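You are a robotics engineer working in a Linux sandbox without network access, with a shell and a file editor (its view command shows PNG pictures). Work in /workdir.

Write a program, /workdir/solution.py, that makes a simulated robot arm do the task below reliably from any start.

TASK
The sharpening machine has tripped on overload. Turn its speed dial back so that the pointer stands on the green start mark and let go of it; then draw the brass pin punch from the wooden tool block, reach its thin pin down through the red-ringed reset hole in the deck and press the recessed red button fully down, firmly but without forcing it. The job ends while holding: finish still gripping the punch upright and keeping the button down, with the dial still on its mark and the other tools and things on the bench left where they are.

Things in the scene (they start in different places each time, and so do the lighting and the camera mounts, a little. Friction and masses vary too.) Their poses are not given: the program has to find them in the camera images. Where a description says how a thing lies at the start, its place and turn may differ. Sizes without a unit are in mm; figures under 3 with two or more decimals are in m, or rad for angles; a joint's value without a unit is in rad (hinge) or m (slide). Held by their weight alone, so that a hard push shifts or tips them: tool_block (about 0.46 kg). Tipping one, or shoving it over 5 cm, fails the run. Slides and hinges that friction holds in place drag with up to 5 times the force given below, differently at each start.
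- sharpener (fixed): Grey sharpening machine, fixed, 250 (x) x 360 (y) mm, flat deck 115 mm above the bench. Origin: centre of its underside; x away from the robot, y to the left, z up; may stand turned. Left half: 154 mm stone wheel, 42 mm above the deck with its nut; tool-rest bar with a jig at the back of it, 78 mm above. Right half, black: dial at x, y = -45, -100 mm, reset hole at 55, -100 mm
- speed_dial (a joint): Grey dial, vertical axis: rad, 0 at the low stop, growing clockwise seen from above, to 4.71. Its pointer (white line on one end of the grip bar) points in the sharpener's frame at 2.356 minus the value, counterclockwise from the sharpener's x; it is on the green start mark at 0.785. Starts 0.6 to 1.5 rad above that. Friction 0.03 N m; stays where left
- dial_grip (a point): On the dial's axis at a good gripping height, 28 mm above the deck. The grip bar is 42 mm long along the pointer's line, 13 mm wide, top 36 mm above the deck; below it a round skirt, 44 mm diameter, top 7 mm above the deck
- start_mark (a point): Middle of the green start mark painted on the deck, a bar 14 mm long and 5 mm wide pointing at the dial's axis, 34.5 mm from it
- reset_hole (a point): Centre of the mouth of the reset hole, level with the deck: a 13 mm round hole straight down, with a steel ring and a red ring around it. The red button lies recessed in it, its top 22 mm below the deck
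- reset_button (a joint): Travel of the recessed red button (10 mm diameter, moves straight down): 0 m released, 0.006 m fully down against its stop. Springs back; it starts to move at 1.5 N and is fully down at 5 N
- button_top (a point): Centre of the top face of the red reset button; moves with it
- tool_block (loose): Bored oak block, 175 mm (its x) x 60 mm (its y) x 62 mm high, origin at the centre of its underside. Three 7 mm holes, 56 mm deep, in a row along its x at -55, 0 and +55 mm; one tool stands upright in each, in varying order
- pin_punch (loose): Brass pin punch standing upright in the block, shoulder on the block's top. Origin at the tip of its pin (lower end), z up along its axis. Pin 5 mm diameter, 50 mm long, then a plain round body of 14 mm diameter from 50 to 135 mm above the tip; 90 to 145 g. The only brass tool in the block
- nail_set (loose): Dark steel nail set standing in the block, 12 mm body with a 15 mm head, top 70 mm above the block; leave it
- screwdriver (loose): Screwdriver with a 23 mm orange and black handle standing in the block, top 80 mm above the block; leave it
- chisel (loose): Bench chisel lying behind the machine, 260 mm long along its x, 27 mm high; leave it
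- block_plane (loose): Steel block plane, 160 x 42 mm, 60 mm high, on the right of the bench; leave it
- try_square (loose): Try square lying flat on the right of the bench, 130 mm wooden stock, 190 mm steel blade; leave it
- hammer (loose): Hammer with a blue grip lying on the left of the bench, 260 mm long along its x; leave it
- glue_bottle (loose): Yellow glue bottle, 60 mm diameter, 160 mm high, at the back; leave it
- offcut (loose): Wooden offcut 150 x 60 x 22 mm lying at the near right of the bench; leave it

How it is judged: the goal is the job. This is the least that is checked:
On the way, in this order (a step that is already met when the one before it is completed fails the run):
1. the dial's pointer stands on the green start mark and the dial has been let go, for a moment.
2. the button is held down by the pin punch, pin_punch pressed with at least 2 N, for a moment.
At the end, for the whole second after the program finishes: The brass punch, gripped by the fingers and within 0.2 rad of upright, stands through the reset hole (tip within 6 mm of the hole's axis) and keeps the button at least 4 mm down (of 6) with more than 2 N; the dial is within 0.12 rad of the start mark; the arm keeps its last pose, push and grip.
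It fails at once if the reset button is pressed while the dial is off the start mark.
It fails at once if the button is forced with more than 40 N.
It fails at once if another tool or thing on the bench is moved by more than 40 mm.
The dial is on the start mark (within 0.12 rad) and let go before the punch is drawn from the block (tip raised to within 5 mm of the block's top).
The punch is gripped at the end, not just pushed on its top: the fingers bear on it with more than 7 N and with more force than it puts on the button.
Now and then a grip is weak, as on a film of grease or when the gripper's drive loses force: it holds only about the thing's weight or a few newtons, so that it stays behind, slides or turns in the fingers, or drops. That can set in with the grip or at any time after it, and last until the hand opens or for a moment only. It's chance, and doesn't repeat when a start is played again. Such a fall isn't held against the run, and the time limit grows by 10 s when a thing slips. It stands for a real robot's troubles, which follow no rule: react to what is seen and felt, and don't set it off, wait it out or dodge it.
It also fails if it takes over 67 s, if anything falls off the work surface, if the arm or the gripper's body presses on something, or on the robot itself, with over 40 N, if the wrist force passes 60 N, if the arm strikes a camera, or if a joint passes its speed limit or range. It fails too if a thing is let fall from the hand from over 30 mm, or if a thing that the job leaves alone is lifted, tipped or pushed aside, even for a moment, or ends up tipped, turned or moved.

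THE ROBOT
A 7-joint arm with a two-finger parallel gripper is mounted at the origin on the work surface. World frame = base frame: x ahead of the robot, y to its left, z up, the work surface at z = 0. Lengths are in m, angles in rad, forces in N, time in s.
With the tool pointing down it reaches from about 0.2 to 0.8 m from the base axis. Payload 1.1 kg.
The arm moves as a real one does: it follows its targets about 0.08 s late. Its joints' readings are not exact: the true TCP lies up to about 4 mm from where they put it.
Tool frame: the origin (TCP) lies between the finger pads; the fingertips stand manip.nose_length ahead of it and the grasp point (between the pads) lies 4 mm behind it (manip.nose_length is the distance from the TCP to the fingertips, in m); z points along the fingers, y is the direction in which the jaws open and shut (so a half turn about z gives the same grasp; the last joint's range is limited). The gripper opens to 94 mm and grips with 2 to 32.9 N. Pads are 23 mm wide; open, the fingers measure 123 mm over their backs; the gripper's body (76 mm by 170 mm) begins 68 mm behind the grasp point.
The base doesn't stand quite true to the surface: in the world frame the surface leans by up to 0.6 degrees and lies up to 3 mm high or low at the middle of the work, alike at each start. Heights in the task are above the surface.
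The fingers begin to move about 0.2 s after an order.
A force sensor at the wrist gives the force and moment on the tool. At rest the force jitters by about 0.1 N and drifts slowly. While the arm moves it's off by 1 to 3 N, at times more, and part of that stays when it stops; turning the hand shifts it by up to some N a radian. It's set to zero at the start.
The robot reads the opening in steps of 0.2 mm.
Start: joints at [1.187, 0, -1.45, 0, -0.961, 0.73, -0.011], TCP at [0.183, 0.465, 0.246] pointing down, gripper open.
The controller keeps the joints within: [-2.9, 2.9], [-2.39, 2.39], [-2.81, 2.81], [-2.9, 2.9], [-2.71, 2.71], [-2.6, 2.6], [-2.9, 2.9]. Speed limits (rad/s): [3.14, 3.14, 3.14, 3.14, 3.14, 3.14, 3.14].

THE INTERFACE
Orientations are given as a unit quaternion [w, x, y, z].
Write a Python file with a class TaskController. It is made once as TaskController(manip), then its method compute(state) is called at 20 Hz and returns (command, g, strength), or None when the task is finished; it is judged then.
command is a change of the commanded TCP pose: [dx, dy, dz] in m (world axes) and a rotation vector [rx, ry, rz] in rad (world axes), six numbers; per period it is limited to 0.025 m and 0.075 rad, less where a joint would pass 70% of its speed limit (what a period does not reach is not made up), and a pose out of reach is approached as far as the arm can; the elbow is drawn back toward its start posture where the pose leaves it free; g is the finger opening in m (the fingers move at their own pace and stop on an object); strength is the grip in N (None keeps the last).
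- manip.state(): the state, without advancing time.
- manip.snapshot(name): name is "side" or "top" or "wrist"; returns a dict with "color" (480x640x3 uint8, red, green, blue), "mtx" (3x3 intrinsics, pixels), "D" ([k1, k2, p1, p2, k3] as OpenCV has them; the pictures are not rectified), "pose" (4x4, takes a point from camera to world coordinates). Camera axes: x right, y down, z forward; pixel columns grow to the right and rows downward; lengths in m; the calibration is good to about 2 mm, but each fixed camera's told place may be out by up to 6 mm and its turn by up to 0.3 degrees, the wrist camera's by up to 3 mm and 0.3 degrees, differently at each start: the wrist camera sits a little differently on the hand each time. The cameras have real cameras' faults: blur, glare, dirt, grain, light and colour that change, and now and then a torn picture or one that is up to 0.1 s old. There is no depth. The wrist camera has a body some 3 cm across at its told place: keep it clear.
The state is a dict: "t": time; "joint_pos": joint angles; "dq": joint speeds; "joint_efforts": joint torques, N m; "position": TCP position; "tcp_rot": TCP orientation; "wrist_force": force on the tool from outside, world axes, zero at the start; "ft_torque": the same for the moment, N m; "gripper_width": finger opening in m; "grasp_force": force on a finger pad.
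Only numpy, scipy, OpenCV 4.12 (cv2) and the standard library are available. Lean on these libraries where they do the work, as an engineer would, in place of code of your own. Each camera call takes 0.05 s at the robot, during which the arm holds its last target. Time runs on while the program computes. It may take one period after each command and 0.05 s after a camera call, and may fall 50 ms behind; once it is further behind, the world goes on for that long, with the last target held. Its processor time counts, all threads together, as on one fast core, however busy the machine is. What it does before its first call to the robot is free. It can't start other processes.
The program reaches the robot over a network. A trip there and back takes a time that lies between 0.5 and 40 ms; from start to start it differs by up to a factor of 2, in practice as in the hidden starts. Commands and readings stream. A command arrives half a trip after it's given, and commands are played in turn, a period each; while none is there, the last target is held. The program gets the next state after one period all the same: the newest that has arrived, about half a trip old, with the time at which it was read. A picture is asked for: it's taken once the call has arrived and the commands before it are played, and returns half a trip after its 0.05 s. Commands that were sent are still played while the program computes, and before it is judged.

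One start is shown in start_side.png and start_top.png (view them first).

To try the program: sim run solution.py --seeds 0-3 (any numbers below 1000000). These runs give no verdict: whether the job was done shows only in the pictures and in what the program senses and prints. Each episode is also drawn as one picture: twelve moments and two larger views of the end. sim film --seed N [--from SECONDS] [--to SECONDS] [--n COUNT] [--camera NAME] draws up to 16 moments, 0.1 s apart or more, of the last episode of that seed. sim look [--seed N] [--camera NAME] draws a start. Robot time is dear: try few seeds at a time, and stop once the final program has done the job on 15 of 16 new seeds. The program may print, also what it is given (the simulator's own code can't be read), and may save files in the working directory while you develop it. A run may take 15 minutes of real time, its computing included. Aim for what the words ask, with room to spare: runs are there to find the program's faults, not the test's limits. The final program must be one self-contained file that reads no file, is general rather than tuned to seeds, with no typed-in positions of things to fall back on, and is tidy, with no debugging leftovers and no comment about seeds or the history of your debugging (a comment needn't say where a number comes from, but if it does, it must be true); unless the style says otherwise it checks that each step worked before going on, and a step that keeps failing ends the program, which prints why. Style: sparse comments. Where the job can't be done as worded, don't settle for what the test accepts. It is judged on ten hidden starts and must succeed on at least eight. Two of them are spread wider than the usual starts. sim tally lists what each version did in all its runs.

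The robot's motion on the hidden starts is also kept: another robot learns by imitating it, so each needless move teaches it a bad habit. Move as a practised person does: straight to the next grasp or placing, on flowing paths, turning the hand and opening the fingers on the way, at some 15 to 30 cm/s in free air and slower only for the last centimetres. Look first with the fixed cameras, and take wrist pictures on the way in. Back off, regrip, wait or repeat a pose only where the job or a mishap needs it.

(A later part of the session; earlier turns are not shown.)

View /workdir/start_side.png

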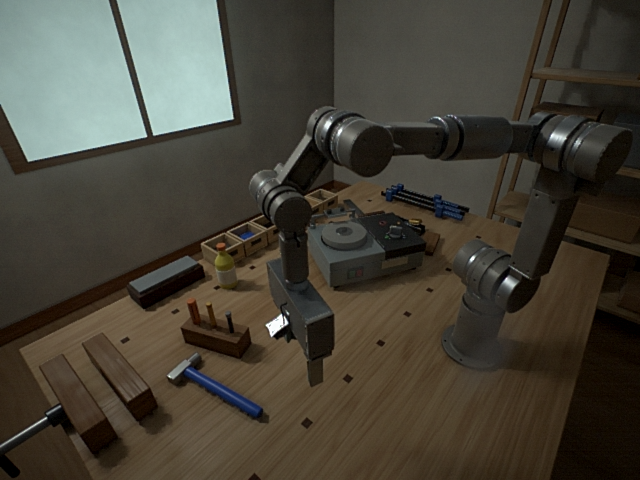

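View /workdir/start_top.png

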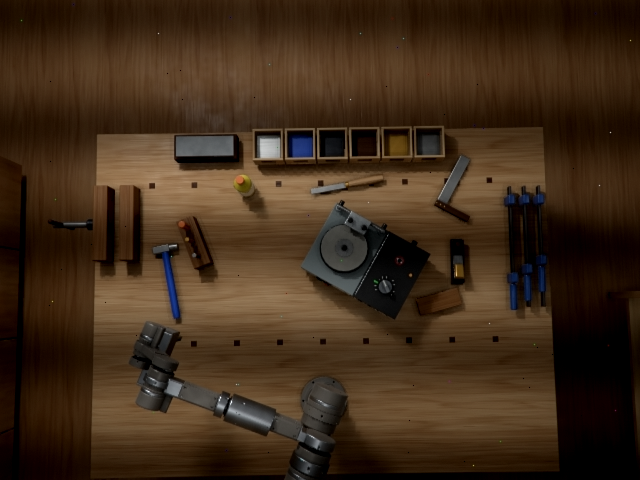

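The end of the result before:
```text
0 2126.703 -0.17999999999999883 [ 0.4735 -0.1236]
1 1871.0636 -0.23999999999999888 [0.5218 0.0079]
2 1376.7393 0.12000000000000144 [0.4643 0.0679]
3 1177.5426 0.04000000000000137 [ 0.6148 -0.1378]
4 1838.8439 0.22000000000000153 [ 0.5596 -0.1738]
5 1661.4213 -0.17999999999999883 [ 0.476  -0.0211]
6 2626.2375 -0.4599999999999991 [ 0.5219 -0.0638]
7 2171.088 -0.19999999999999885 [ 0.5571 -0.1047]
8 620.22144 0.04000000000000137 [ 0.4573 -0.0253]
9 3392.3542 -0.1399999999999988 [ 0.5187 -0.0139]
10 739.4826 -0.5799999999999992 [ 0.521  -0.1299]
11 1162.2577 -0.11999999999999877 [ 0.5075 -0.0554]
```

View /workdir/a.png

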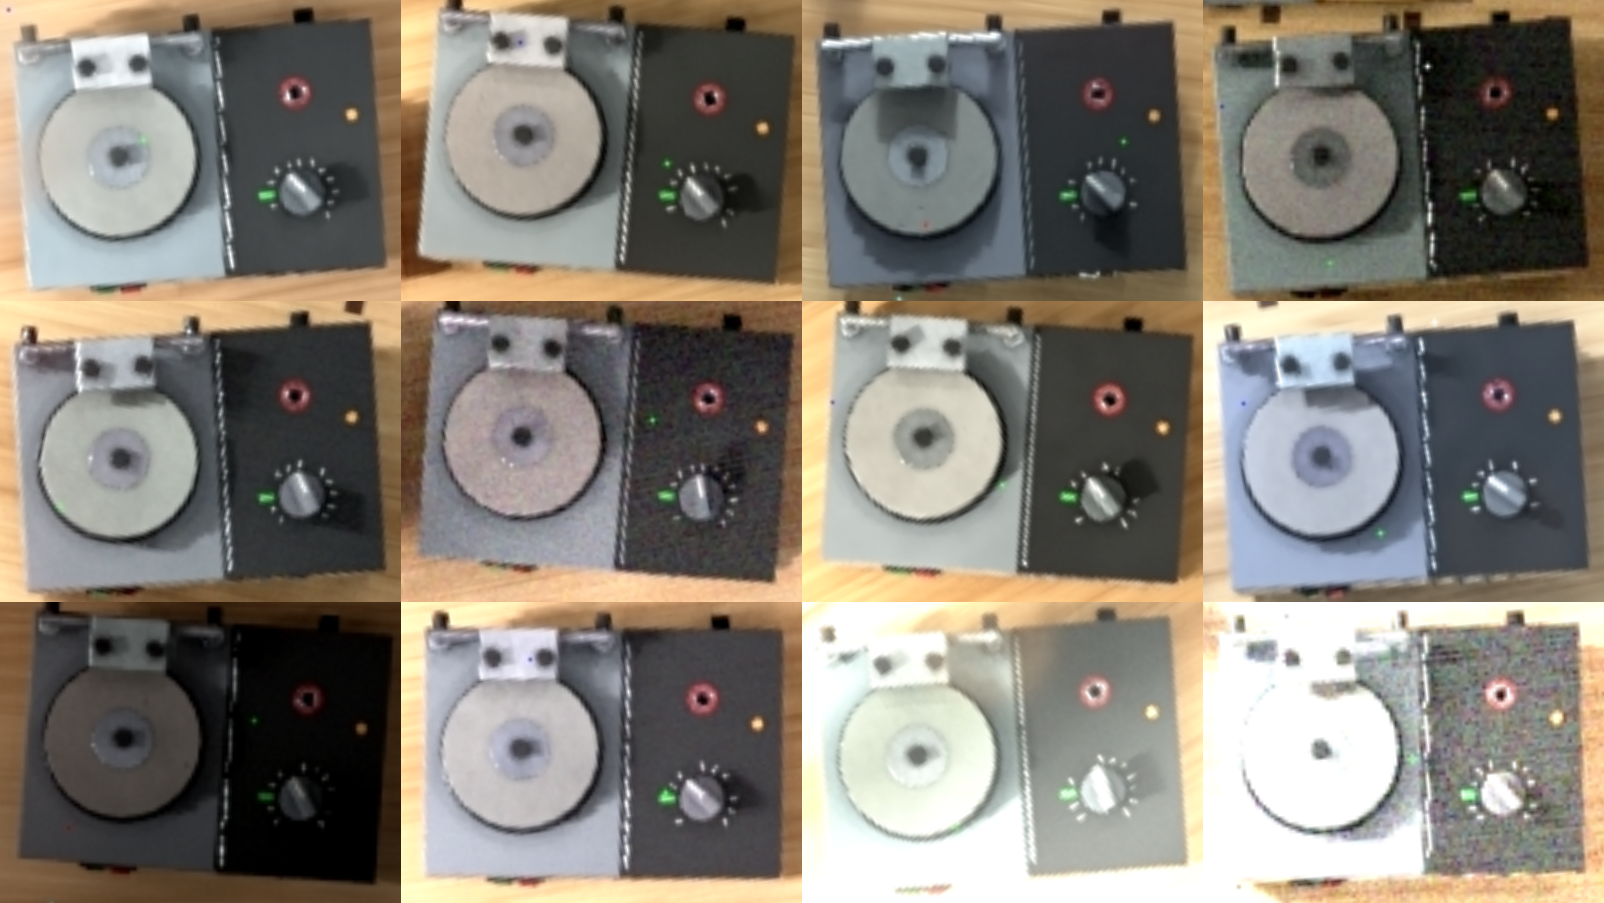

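```bash
cd /workdir; cat > v.py <<'E'
from lib import *
o=[]
for k in range(12):
    s=load(k)['top']
    im=ortho(s,np.array([.5,.3]),0,.062,(.3,.3),.002)[0][::-1,::-1].copy()
    o.append(im)
cv2.imwrite('a.png',np.vstack([np.hstack(o[k:k+4]) for k in range(0,12,4)])[...,::-1])
E
python3 v.py
```

View /workdir/a.png

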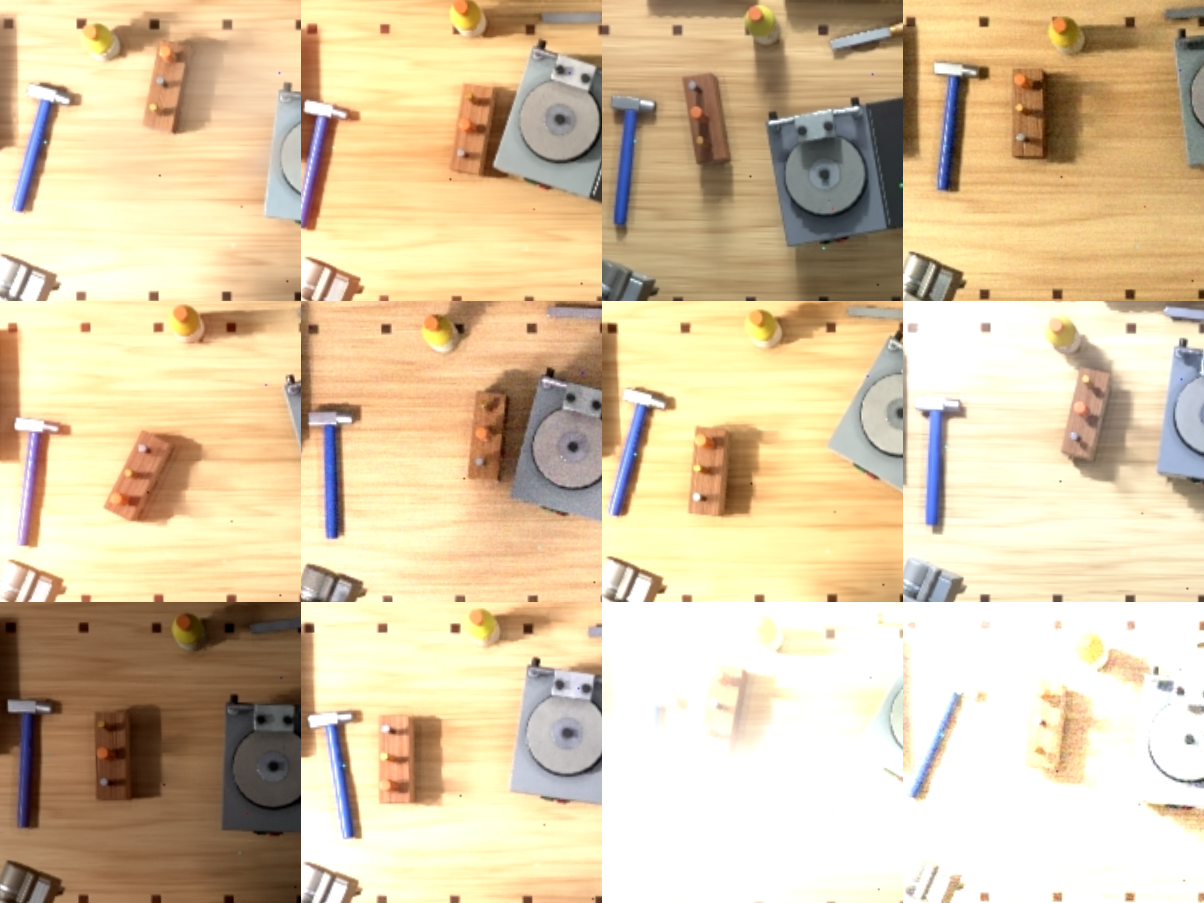

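```bash
cd /workdir; cat > probe1.py <<'E'
import sys;sys.path.insert(0,'/workdir')
import numpy as np,pickle,glob,cv2
from scipy.spatial.transform import Rotation as Rot
E
sed -n '4,$p' lib.py >> probe1.py; cat >> probe1.py <<'E'
B={0:(.63,.268,-.18,.4735,-.1236),1:(.544,.258,-.15,.5218,.0079),2:(.564,.394,.15,.4643,.0679),4:(.448,.322,-.4,.5596,-.1738),8:(.492,.374,0,.4573,-.0253),10:(.59,.356,-.15,.521,-.13),11:(.55,.314,-.1,.5075,-.0554),3:(.574,.348,0,.6148,-.1378)}
def hand(a): return Rot.from_matrix([[-np.cos(a),-np.sin(a),0],[-np.sin(a),np.cos(a),0],[0,0,-1]])
class TaskController:
    def __init__(s,m): s.m=m;s.gen=s.run();s.log=[];s.pics=[];s.g=.094
    def compute(s,st):
        s.st=st
        c=next(s.gen,None)
        if c is not None: s.log.append((st,s.p.copy(),s.a))
        return c
    def snap(s,n,tag):
        d=s.m.snapshot(n);d.update(name=n,tag=tag,st=s.m.state(),st0=s.st,cmd=(s.p.copy(),s.a));s.pics.append(d);return d
    def move(s,p,a,tag=None,every=5,wait=5):
        p0,a0=s.p.copy(),s.a;n=int(max(np.linalg.norm(p-p0)/.28,abs(a-a0)/1.2,.3)*1.5*20)
        for i in range(1,n+1+wait):
            u=min(i/n,1);u=u*u*(3-2*u);q=p0+(p-p0)*u;b=a0+(a-a0)*u
            R=hand(b);c=np.r_[q-s.p,(R*s.R.inv()).as_rotvec()];s.p,s.a,s.R=q,b,R
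            yield c,s.g,None
            if tag and i%every==0 and i<=n: s.snap('wrist',tag)
    def run(s):
        s.p=s.st['position'].copy();s.R=Rot.from_quat(s.st['tcp_rot'],scalar_first=True);x=s.R.as_matrix()[:,0];s.a=np.arctan2(-x[1],-x[0])
        _,yaw,c=find_machine(s.snap('top','start'));s.snap('wrist','start');s.snap('side','start')
        k=min(B,key=lambda k:np.hypot(*(c-B[k][3:])));b=np.array(B[k][:2]);by=B[k][2]
        d=c+rot2(yaw)@[-.045,-.1]
        u=lambda a:np.array([np.cos(a),np.sin(a)])
        s.g=.04
        a=yaw+.5
        yield from s.move(np.r_[d-.055*u(a),.24],a,'way',8);s.snap('wrist','dial');s.snap('side','dial');s.snap('top','dial')
        yield from s.move(np.r_[d-.055*u(a),.19],a);s.snap('wrist','dial')
        a=yaw+1.57
        yield from s.move(np.r_[d-.045*u(a),.24],a);s.snap('wrist','dial')
        if k in(0,2):
            a=yaw-.8
            yield from s.move(np.r_[d-.045*u(a),.24],a);s.snap('wrist','dial')
        yield from s.move(np.r_[b+rot2(by)@[-.03,-.07],.23],by,'toblock',6);s.snap('wrist','block')
        yield from s.move(np.r_[b+rot2(by)@[-.08,0],.2],by);s.snap('wrist','block')
        s.g=0.
        yield from s.move(np.r_[b+rot2(by)@[-.02,-.04],.19],by,wait=12);s.snap('wrist','block')
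        pickle.dump((s.pics,s.log),open('/workdir/data/p1_%02d.pkl'%k,'wb'))
E
sim run probe1.py --seeds 0-2; sim run probe1.py --seeds 10-11; ls data pics
```

```text
seed 0: ran (17.82 s, 0.07 s of it while the program computed)
  peaks (forces smoothed over 0.04 s; joint_speed as a share of its limit): {'wrist_N': 1.87, 'joint_speed': 0.41}
seed 1: ran (16.39 s, 0.11 s of it while the program computed)
  peaks (forces smoothed over 0.04 s; joint_speed as a share of its limit): {'wrist_N': 1.94, 'joint_speed': 0.41}
seed 2: ran (15.49 s)
  peaks (forces smoothed over 0.04 s; joint_speed as a share of its limit): {'wrist_N': 1.8, 'joint_speed': 0.42}
seed 0 drawn, picture: /workdir/pics/film_15_0.png
seed 1 drawn, picture: /workdir/pics/film_15_1.png
seed 2 drawn, picture: /workdir/pics/film_15_2.png
3 run
seed 10: ran (13.49 s, 0.07 s of it while the program computed)
  peaks (forces smoothed over 0.04 s; joint_speed as a share of its limit): {'wrist_N': 1.78, 'joint_speed': 0.56}
seed 11: ran (14.55 s, 0.07 s of it while the program computed)
  peaks (forces smoothed over 0.04 s; joint_speed as a share of its limit): {'wrist_N': 1.83, 'joint_speed': 0.41}
seed 10 drawn, picture: /workdir/pics/film_17_10.png
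seed 11 drawn, picture: /workdir/pics/film_17_11.png
2 run
data:
p1_00.pkl
p1_01.pkl
p1_02.pkl
p1_03.pkl
p1_10.pkl
start00.pkl
start01.pkl
start02.pkl
start03.pkl
start04.pkl
start05.pkl
start06.pkl
start07.pkl
start08.pkl
start09.pkl
start10.pkl
start11.pkl

pics:
film_15_0.png
film_15_1.png
film_15_2.png
film_17_10.png
film_17_11.png
```

```bash
cd /workdir; cat > sheet.py <<'E'
from lib import *
import sys
pics,log=pickle.load(open(sys.argv[1],'rb'))[:2]
o=[]
for i,p in enumerate(pics):
    im=cv2.resize(p['color'],(480,360),interpolation=cv2.INTER_AREA);cv2.putText(im,'%d %s %.2f'%(i,p['tag'],p['st']['t']),(5,15),0,.5,(0,255,0),1);o.append(im)
while len(o)%4:o.append(o[0]*0)
cv2.imwrite(sys.argv[2],np.vstack([np.hstack(o[k:k+4]) for k in range(0,len(o),4)])[...,::-1])
E
python3 sheet.py data/p1_00.pkl a.png;python3 sheet.py data/p1_10.pkl b.png
cat > v.py <<'E'
from lib import *
pics,log=pickle.load(open('data/p1_00.pkl','rb'))
for st,p,a in log[:110:2]:
    R=Rot.from_quat(st['tcp_rot'],scalar_first=True).as_matrix()
    print('%.3f'%st['t'],p,(st['position']-p)*1000,'%.3f'%(np.arctan2(-R[1,0],-R[0,0])-a),st['wrist_force'],st['gripper_width'],st['joint_pos'].round(2))
for p in pics:
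    if p['name']=='wrist':
        o=[]
        for st in (p['st0'],p['st']):
            T=np.eye(4);T[:3,:3]=Rot.from_quat(st['tcp_rot'],scalar_first=True).as_matrix();T[:3,3]=st['position']
            o+=[st['t'],(np.linalg.inv(T)@p['pose'])[:3,3]*1000]
        print(p['tag'],*o,list(p)[:5])
E
python3 v.py
```

View /workdir/a.png

View /workdir/b.png

```text
0.000 [0.1825 0.4647 0.2457] [-0.091   0.3585  0.0029] 0.000 [0. 0. 0.] 0.093972 [ 1.19  0.   -1.45  0.   -0.96  0.73 -0.01]
0.425 [0.1832 0.4619 0.2456] [-0.8102  3.1681  0.025 ] 0.004 [-0.0365  0.0033 -0.0018] 0.093972 [ 1.19  0.   -1.45  0.   -0.96  0.73 -0.01]
0.525 [0.1846 0.4564 0.2456] [-2.1298  8.8009  1.215 ] 0.011 [ 0.0763  0.3067 -0.2344] 0.093972 [ 1.19 -0.   -1.45  0.   -0.96  0.73 -0.01]
0.625 [0.1866 0.4485 0.2455] [-4.0141 14.6185  1.9673] 0.019 [-0.4624  0.6483 -0.1996] 0.088314 [ 1.18 -0.01 -1.46  0.   -0.96  0.72 -0.01]
0.725 [0.1892 0.4381 0.2455] [-5.195  17.6443  1.5713] 0.024 [-0.6054 -0.2067 -0.1672] 0.070356 [ 1.18 -0.03 -1.48  0.   -0.97  0.72 -0.01]
0.917 [0.1924 0.4255 0.2454] [-4.5238 17.8751  1.831 ] 0.022 [-0.2493  0.7009 -0.1759] 0.041574 [ 1.16 -0.05 -1.5   0.   -0.98  0.71 -0.01]
1.017 [0.1961 0.4109 0.2452] [-5.8562 23.8005  0.8847] 0.029 [ 0.4821  0.6    -0.2502] 0.040098 [ 1.15 -0.07 -1.52  0.   -0.99  0.71 -0.01]
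1.117 [0.2003 0.3944 0.2451] [-6.7563 26.283   0.754 ] 0.032 [-0.4678  0.6269 -0.0807] 0.040098 [ 1.13 -0.1  -1.55  0.   -1.    0.7  -0.01]
1.217 [0.2049 0.3762 0.2449] [-7.4293 29.1797  1.1205] 0.036 [ 0.6122  0.5148 -0.548 ] 0.040098 [ 1.11 -0.14 -1.58  0.   -1.02  0.69 -0.02]
1.408 [0.21   0.3563 0.2448] [-6.6731 27.9065  2.0124] 0.034 [-0.2676  1.8049 -0.0015] 0.040098 [ 1.07 -0.19 -1.61  0.   -1.03  0.68 -0.02]
1.508 [0.2154 0.335  0.2446] [-8.5582 35.3255  0.6962] 0.044 [ 0.4545  0.835  -0.5097] 0.040098 [ 1.05 -0.21 -1.64  0.   -1.05  0.67 -0.03]
1.608 [0.2211 0.3124 0.2444] [-9.5018 37.2105  0.6563] 0.047 [0.0408 1.2306 0.5299] 0.040098 [ 1.01 -0.26 -1.67  0.   -1.07  0.66 -0.04]
1.708 [0.2272 0.2886 0.2442] [-9.9632 39.1964  1.0591] 0.050 [ 0.5383  0.5005 -0.1562] 0.040098 [ 0.97 -0.3  -1.71  0.   -1.08  0.65 -0.05]
1.908 [0.2334 0.2639 0.244 ] [-8.3434 35.5222  1.8762] 0.044 [0.0196 1.6398 0.2993] 0.040098 [ 0.91 -0.36 -1.75  0.   -1.11  0.64 -0.08]
2.008 [0.2399 0.2383 0.2438] [-10.4264  43.2945   0.6353] 0.056 [ 0.4797  0.0921 -0.1459] 0.040098 [ 0.87 -0.39 -1.77  0.   -1.12  0.64 -0.1 ]
2.108 [0.2466 0.212  0.2436] [-11.1222  44.3056   0.7396] 0.058 [0.1014 0.3214 0.2233] 0.040098 [ 0.81 -0.43 -1.8   0.   -1.14  0.63 -0.12]
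2.208 [0.2534 0.1852 0.2434] [-11.2299  45.2567   1.1382] 0.059 [-1.0534 -0.0869  0.0921] 0.040098 [ 0.74 -0.48 -1.83  0.   -1.16  0.63 -0.16]
2.408 [0.2603 0.1581 0.2432] [-9.1164 39.3437  1.6136] 0.049 [ 0.141   1.9308 -0.017 ] 0.040098 [ 0.65 -0.52 -1.85  0.   -1.19  0.62 -0.21]
2.508 [0.2673 0.1307 0.2429] [-11.1242  46.9621   0.8747] 0.064 [-0.6341 -0.1521 -0.8429] 0.040098 [ 0.59 -0.54 -1.87  0.   -1.2   0.62 -0.25]
2.608 [0.2742 0.1032 0.2427] [-11.3853  47.2172   1.0106] 0.064 [-0.0133 -0.2418 -0.3906] 0.040098 [ 0.5  -0.57 -1.88  0.   -1.21  0.62 -0.3 ]
2.708 [0.2812 0.0758 0.2425] [-11.1346  47.0448   1.2662] 0.063 [ 0.0647  0.6946 -0.7818] 0.040098 [ 0.41 -0.59 -1.89  0.   -1.22  0.61 -0.36]
2.900 [0.2881 0.0486 0.2423] [-9.181  39.3801  1.1973] 0.050 [0.0901 1.3408 0.1962] 0.040098 [ 0.29 -0.6  -1.9   0.   -1.23  0.61 -0.43]
3.000 [0.2949 0.0218 0.2421] [-10.6792  46.2399   1.2156] 0.064 [-0.255  -0.8373  0.2867] 0.040098 [ 0.22 -0.6  -1.9   0.   -1.23  0.61 -0.49]
3.100 [ 0.3016 -0.0045  0.2418] [-12.0981  45.3593   1.3601] 0.062 [1.117 0.871 0.838] 0.040098 [ 0.12 -0.6  -1.9   0.   -1.23  0.61 -0.55]
3.200 [ 0.308  -0.03    0.2416] [-14.7643  44.0738  -0.7693] 0.059 [-0.1064 -0.5995 -0.3382] 0.040098 [ 0.03 -0.59 -1.9   0.   -1.23  0.61 -0.6 ]
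3.392 [ 0.3143 -0.0548  0.2414] [-12.9124  36.1604  -1.753 ] 0.045 [-0.4599  1.2229  0.0528] 0.040098 [-0.08 -0.57 -1.89  0.   -1.21  0.61 -0.67]
3.492 [ 0.3204 -0.0785  0.2412] [-12.8811  41.7654  -0.6899] 0.056 [ 0.5439  0.883  -0.4558] 0.040098 [-0.14 -0.55 -1.88  0.   -1.2   0.61 -0.7 ]
3.592 [ 0.3261 -0.1011  0.2411] [-11.9458  40.1989  -0.6933] 0.053 [ 0.053   0.1673 -0.0123] 0.040098 [-0.21 -0.52 -1.86  0.   -1.19  0.61 -0.75]
3.692 [ 0.3315 -0.1224  0.2409] [-11.4983  38.0527  -0.8816] 0.049 [ 0.3008 -0.7845  0.1856] 0.040098 [-0.27 -0.48 -1.84  0.   -1.17  0.62 -0.78]
3.883 [ 0.3365 -0.1423  0.2407] [-9.9421 30.0834 -1.2112] 0.037 [ 0.1471  1.0786 -0.3799] 0.040098 [-0.35 -0.44 -1.81  0.   -1.15  0.62 -0.82]
3.983 [ 0.3412 -0.1606  0.2406] [-9.7095 33.228   0.3415] 0.043 [-0.1835  0.2267  0.6836] 0.040098 [-0.38 -0.41 -1.79  0.   -1.13  0.63 -0.83]
4.083 [ 0.3454 -0.1771  0.2404] [-8.5967 30.3797  0.3089] 0.039 [ 0.7503 -1.0815  0.1759] 0.040098 [-0.43 -0.38 -1.77  0.   -1.12  0.63 -0.85]
4.183 [ 0.3491 -0.1917  0.2403] [-7.9385 27.186  -0.0186] 0.034 [ 0.7409 -1.2903  0.0298] 0.040098 [-0.46 -0.34 -1.75  0.   -1.1   0.64 -0.87]
4.383 [ 0.3523 -0.2043  0.2402] [-6.2415 19.5983 -0.1624] 0.024 [-0.4456  0.9936 -0.37  ] 0.040098 [-0.5  -0.3  -1.72  0.   -1.09  0.64 -0.88]
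4.483 [ 0.3549 -0.2146  0.2401] [-5.4196 19.6218  1.2328] 0.025 [ 0.4121  0.2932 -0.3188] 0.040098 [-0.52 -0.28 -1.7   0.   -1.07  0.65 -0.89]
4.583 [ 0.3569 -0.2226  0.2401] [-3.711  14.8513  1.1893] 0.019 [ 0.7433 -0.5264 -0.2107] 0.040098 [-0.54 -0.26 -1.68  0.   -1.06  0.65 -0.89]
4.683 [ 0.3583 -0.2281  0.24  ] [-2.8161 10.2773  0.6343] 0.013 [ 0.2339 -1.2678  0.252 ] 0.040098 [-0.56 -0.23 -1.66  0.   -1.05  0.66 -0.9 ]
4.883 [ 0.359  -0.2309  0.24  ] [-1.6003  4.5091  0.4718] 0.005 [ 0.2578 -0.1159 -0.0418] 0.040098 [-0.58 -0.22 -1.65  0.   -1.05  0.66 -0.9 ]
4.983 [ 0.3591 -0.2312  0.24  ] [-0.4705  2.4439  1.0168] 0.002 [ 0.7863 -0.3543  0.1375] 0.040098 [-0.58 -0.21 -1.64  0.   -1.04  0.66 -0.9 ]
5.083 [ 0.3591 -0.2312  0.24  ] [0.2014 0.4029 0.9385] -0.000 [ 0.5388 -0.4484 -0.1474] 0.040098 [-0.58 -0.21 -1.64  0.   -1.04  0.66 -0.9 ]
5.183 [ 0.3591 -0.2312  0.24  ] [0.1384 0.2732 0.8377] -0.000 [ 0.4906 -0.2682 -0.0078] 0.040098 [-0.59 -0.2  -1.64  0.   -1.04  0.66 -0.9 ]
5.558 [ 0.3591 -0.2312  0.2337] [0.123  0.2893 7.1432] -0.000 [ 0.4848 -0.2832  0.0387] 0.040098 [-0.59 -0.2  -1.64  0.   -1.04  0.66 -0.9 ]
5.658 [ 0.3591 -0.2312  0.2191] [ 0.4925  0.0447 21.7665] -0.000 [0.2023 0.076  0.1473] 0.040098 [-0.59 -0.2  -1.64  0.   -1.04  0.66 -0.9 ]
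5.758 [ 0.3591 -0.2312  0.203 ] [ 3.0136 -1.6261 31.9529] -0.000 [ 0.8003 -0.9854  1.4462] 0.040098 [-0.59 -0.2  -1.65  0.   -1.03  0.65 -0.9 ]
5.858 [ 0.3591 -0.2312  0.1917] [ 1.8104 -0.8286 25.6716] -0.000 [ 0.4664 -0.7967 -0.0632] 0.040098 [-0.59 -0.2  -1.69  0.   -1.02  0.62 -0.9 ]
5.958 [ 0.3591 -0.2312  0.19  ] [ 0.5475  0.0132 10.3506] -0.000 [ 1.0087 -0.1882 -0.1871] 0.040098 [-0.59 -0.2  -1.72  0.   -1.01  0.6  -0.9 ]
6.058 [ 0.3591 -0.2312  0.19  ] [-0.4057  0.6465  1.1249] -0.000 [ 0.5707 -0.1713 -0.7463] 0.040098 [-0.59 -0.19 -1.74  0.   -1.01  0.59 -0.9 ]
6.158 [ 0.3591 -0.2312  0.19  ] [-0.0426  0.3979  0.3743] -0.000 [ 0.5117 -0.2602 -0.0624] 0.040098 [-0.59 -0.19 -1.74  0.   -1.01  0.59 -0.9 ]
6.358 [ 0.3599 -0.2317  0.1908] [-0.6917  0.792  -0.442 ] -0.018 [ 0.5411 -0.2602 -0.0433] 0.040098 [-0.59 -0.19 -1.74  0.   -1.01  0.59 -0.9 ]
6.458 [ 0.3619 -0.233   0.1932] [-2.7638  2.0596 -2.7887] -0.062 [ 0.4585 -0.3252 -0.1096] 0.040098 [-0.59 -0.19 -1.74  0.   -1.01  0.59 -0.91]
6.558 [ 0.3651 -0.2349  0.1968] [-5.6874  3.8347 -6.8509] -0.107 [-0.1835 -0.8923 -0.4234] 0.040098 [-0.59 -0.19 -1.74  0.   -1.01  0.59 -0.94]
6.658 [ 0.3691 -0.2373  0.2013] [-8.0107  5.1703 -9.6627] -0.144 [ 1.1214 -0.1276 -0.2104] 0.040098 [-0.59 -0.18 -1.73  0.   -1.01  0.59 -1.  ]
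6.758 [ 0.3737 -0.2401  0.2065] [ -9.1047   5.6572 -10.8936] -0.172 [ 0.1747 -0.3864  0.0769] 0.040098 [-0.59 -0.17 -1.71  0.   -1.    0.6  -1.09]
6.858 [ 0.3786 -0.2432  0.2121] [ -9.8707   5.9103 -11.6848] -0.191 [ 0.6831 -0.3672  0.6034] 0.040098 [-0.59 -0.16 -1.69  0.   -1.    0.61 -1.19]
6.958 [ 0.3837 -0.2463  0.2179] [-10.2675   5.9136 -12.0806] -0.200 [-0.1523 -0.2787  0.257 ] 0.040098 [-0.59 -0.15 -1.67  0.   -1.    0.63 -1.3 ]
start 0.0 [ -64.5035    9.2074 -145.1592] 0.2417 [ -64.5071    9.207  -145.1634] ['color', 'mtx', 'D', 'pose', 'name']
way 0.725 [ -61.5054    6.5515 -144.9662] 0.8167 [ -68.2869   12.6337 -145.2736] ['color', 'mtx', 'D', 'pose', 'name']
way 1.2167 [ -59.0933    4.0619 -145.204 ] 1.3083 [ -70.9043   15.3908 -145.117 ] ['color', 'mtx', 'D', 'pose', 'name']
way 1.7083 [ -57.7642    1.5041 -145.1825] 1.8083 [ -73.1895   19.4844 -145.1042] ['color', 'mtx', 'D', 'pose', 'name']
way 2.2083 [ -57.736    -0.6493 -145.169 ] 2.3083 [ -72.899    22.2183 -145.1629] ['color', 'mtx', 'D', 'pose', 'name']
way 2.7083 [ -58.7608   -2.035  -145.1234] 2.8 [ -70.5746   22.2219 -145.2672] ['color', 'mtx', 'D', 'pose', 'name']
way 3.2 [ -60.3079   -2.0201 -144.4789] 3.2917 [ -68.5864   22.1596 -145.5025] ['color', 'mtx', 'D', 'pose', 'name']
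way 3.6917 [ -62.147    -0.9719 -145.0656] 3.7833 [ -66.7626   20.6256 -145.3311] ['color', 'mtx', 'D', 'pose', 'name']
way 4.1833 [ -63.471     1.6257 -145.0649] 4.2833 [ -65.5069   18.5836 -145.3049] ['color', 'mtx', 'D', 'pose', 'name']
way 4.6833 [ -64.1971    5.4446 -145.0376] 4.7833 [ -64.7744   13.3383 -145.2408] ['color', 'mtx', 'D', 'pose', 'name']
dial 5.2333 [ -64.5038    9.2066 -145.1601] 5.325 [ -64.5066    9.203  -145.1667] ['color', 'mtx', 'D', 'pose', 'name']
dial 6.2083 [ -64.5071    9.1978 -145.1747] 6.3083 [ -64.5078    9.2048 -145.1732] ['color', 'mtx', 'D', 'pose', 'name']
dial 7.8583 [ -64.4653    9.1142 -145.5089] 7.9583 [ -64.5516    9.3175 -144.7651] ['color', 'mtx', 'D', 'pose', 'name']
dial 11.1583 [ -64.3132    9.0872 -145.1438] 11.25 [ -64.6863    9.3143 -145.1893] ['color', 'mtx', 'D', 'pose', 'name']
toblock 11.55 [ -62.4665   12.7927 -145.1808] 11.6417 [ -67.2873    4.2279 -145.157 ] ['color', 'mtx', 'D', 'pose', 'name']
toblock 11.9417 [ -61.3362   17.5689 -144.9076] 12.0333 [ -67.9513   -0.9786 -145.3074] ['color', 'mtx', 'D', 'pose', 'name']
toblock 12.3333 [ -61.375    20.7751 -144.8591] 12.4333 [ -67.8762   -6.166  -145.6167] ['color', 'mtx', 'D', 'pose', 'name']
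toblock 12.7333 [ -62.7656   22.3221 -144.731 ] 12.8333 [ -65.864    -7.7196 -145.8077] ['color', 'mtx', 'D', 'pose', 'name']
toblock 13.1333 [ -64.532    21.8597 -144.62  ] 13.225 [ -63.8374   -4.8931 -145.804 ] ['color', 'mtx', 'D', 'pose', 'name']
toblock 13.525 [ -65.7749   19.3337 -144.6044] 13.6167 [ -62.7324   -1.7061 -145.7902] ['color', 'mtx', 'D', 'pose', 'name']
toblock 13.9167 [ -65.7606   15.1011 -144.6766] 14.0083 [ -63.0908    3.2547 -145.6818] ['color', 'mtx', 'D', 'pose', 'name']
block 14.4583 [ -64.5058    9.2035 -145.1921] 14.5583 [ -64.511     9.2065 -145.1606] ['color', 'mtx', 'D', 'pose', 'name']
block 15.2583 [ -64.4306    9.1472 -144.8595] 15.3583 [ -64.6082    9.2863 -145.5762] ['color', 'mtx', 'D', 'pose', 'name']
block 16.4083 [ -64.516     9.2091 -145.2061] 16.5 [ -64.4983    9.2015 -145.1315] ['color', 'mtx', 'D', 'pose', 'name']
```

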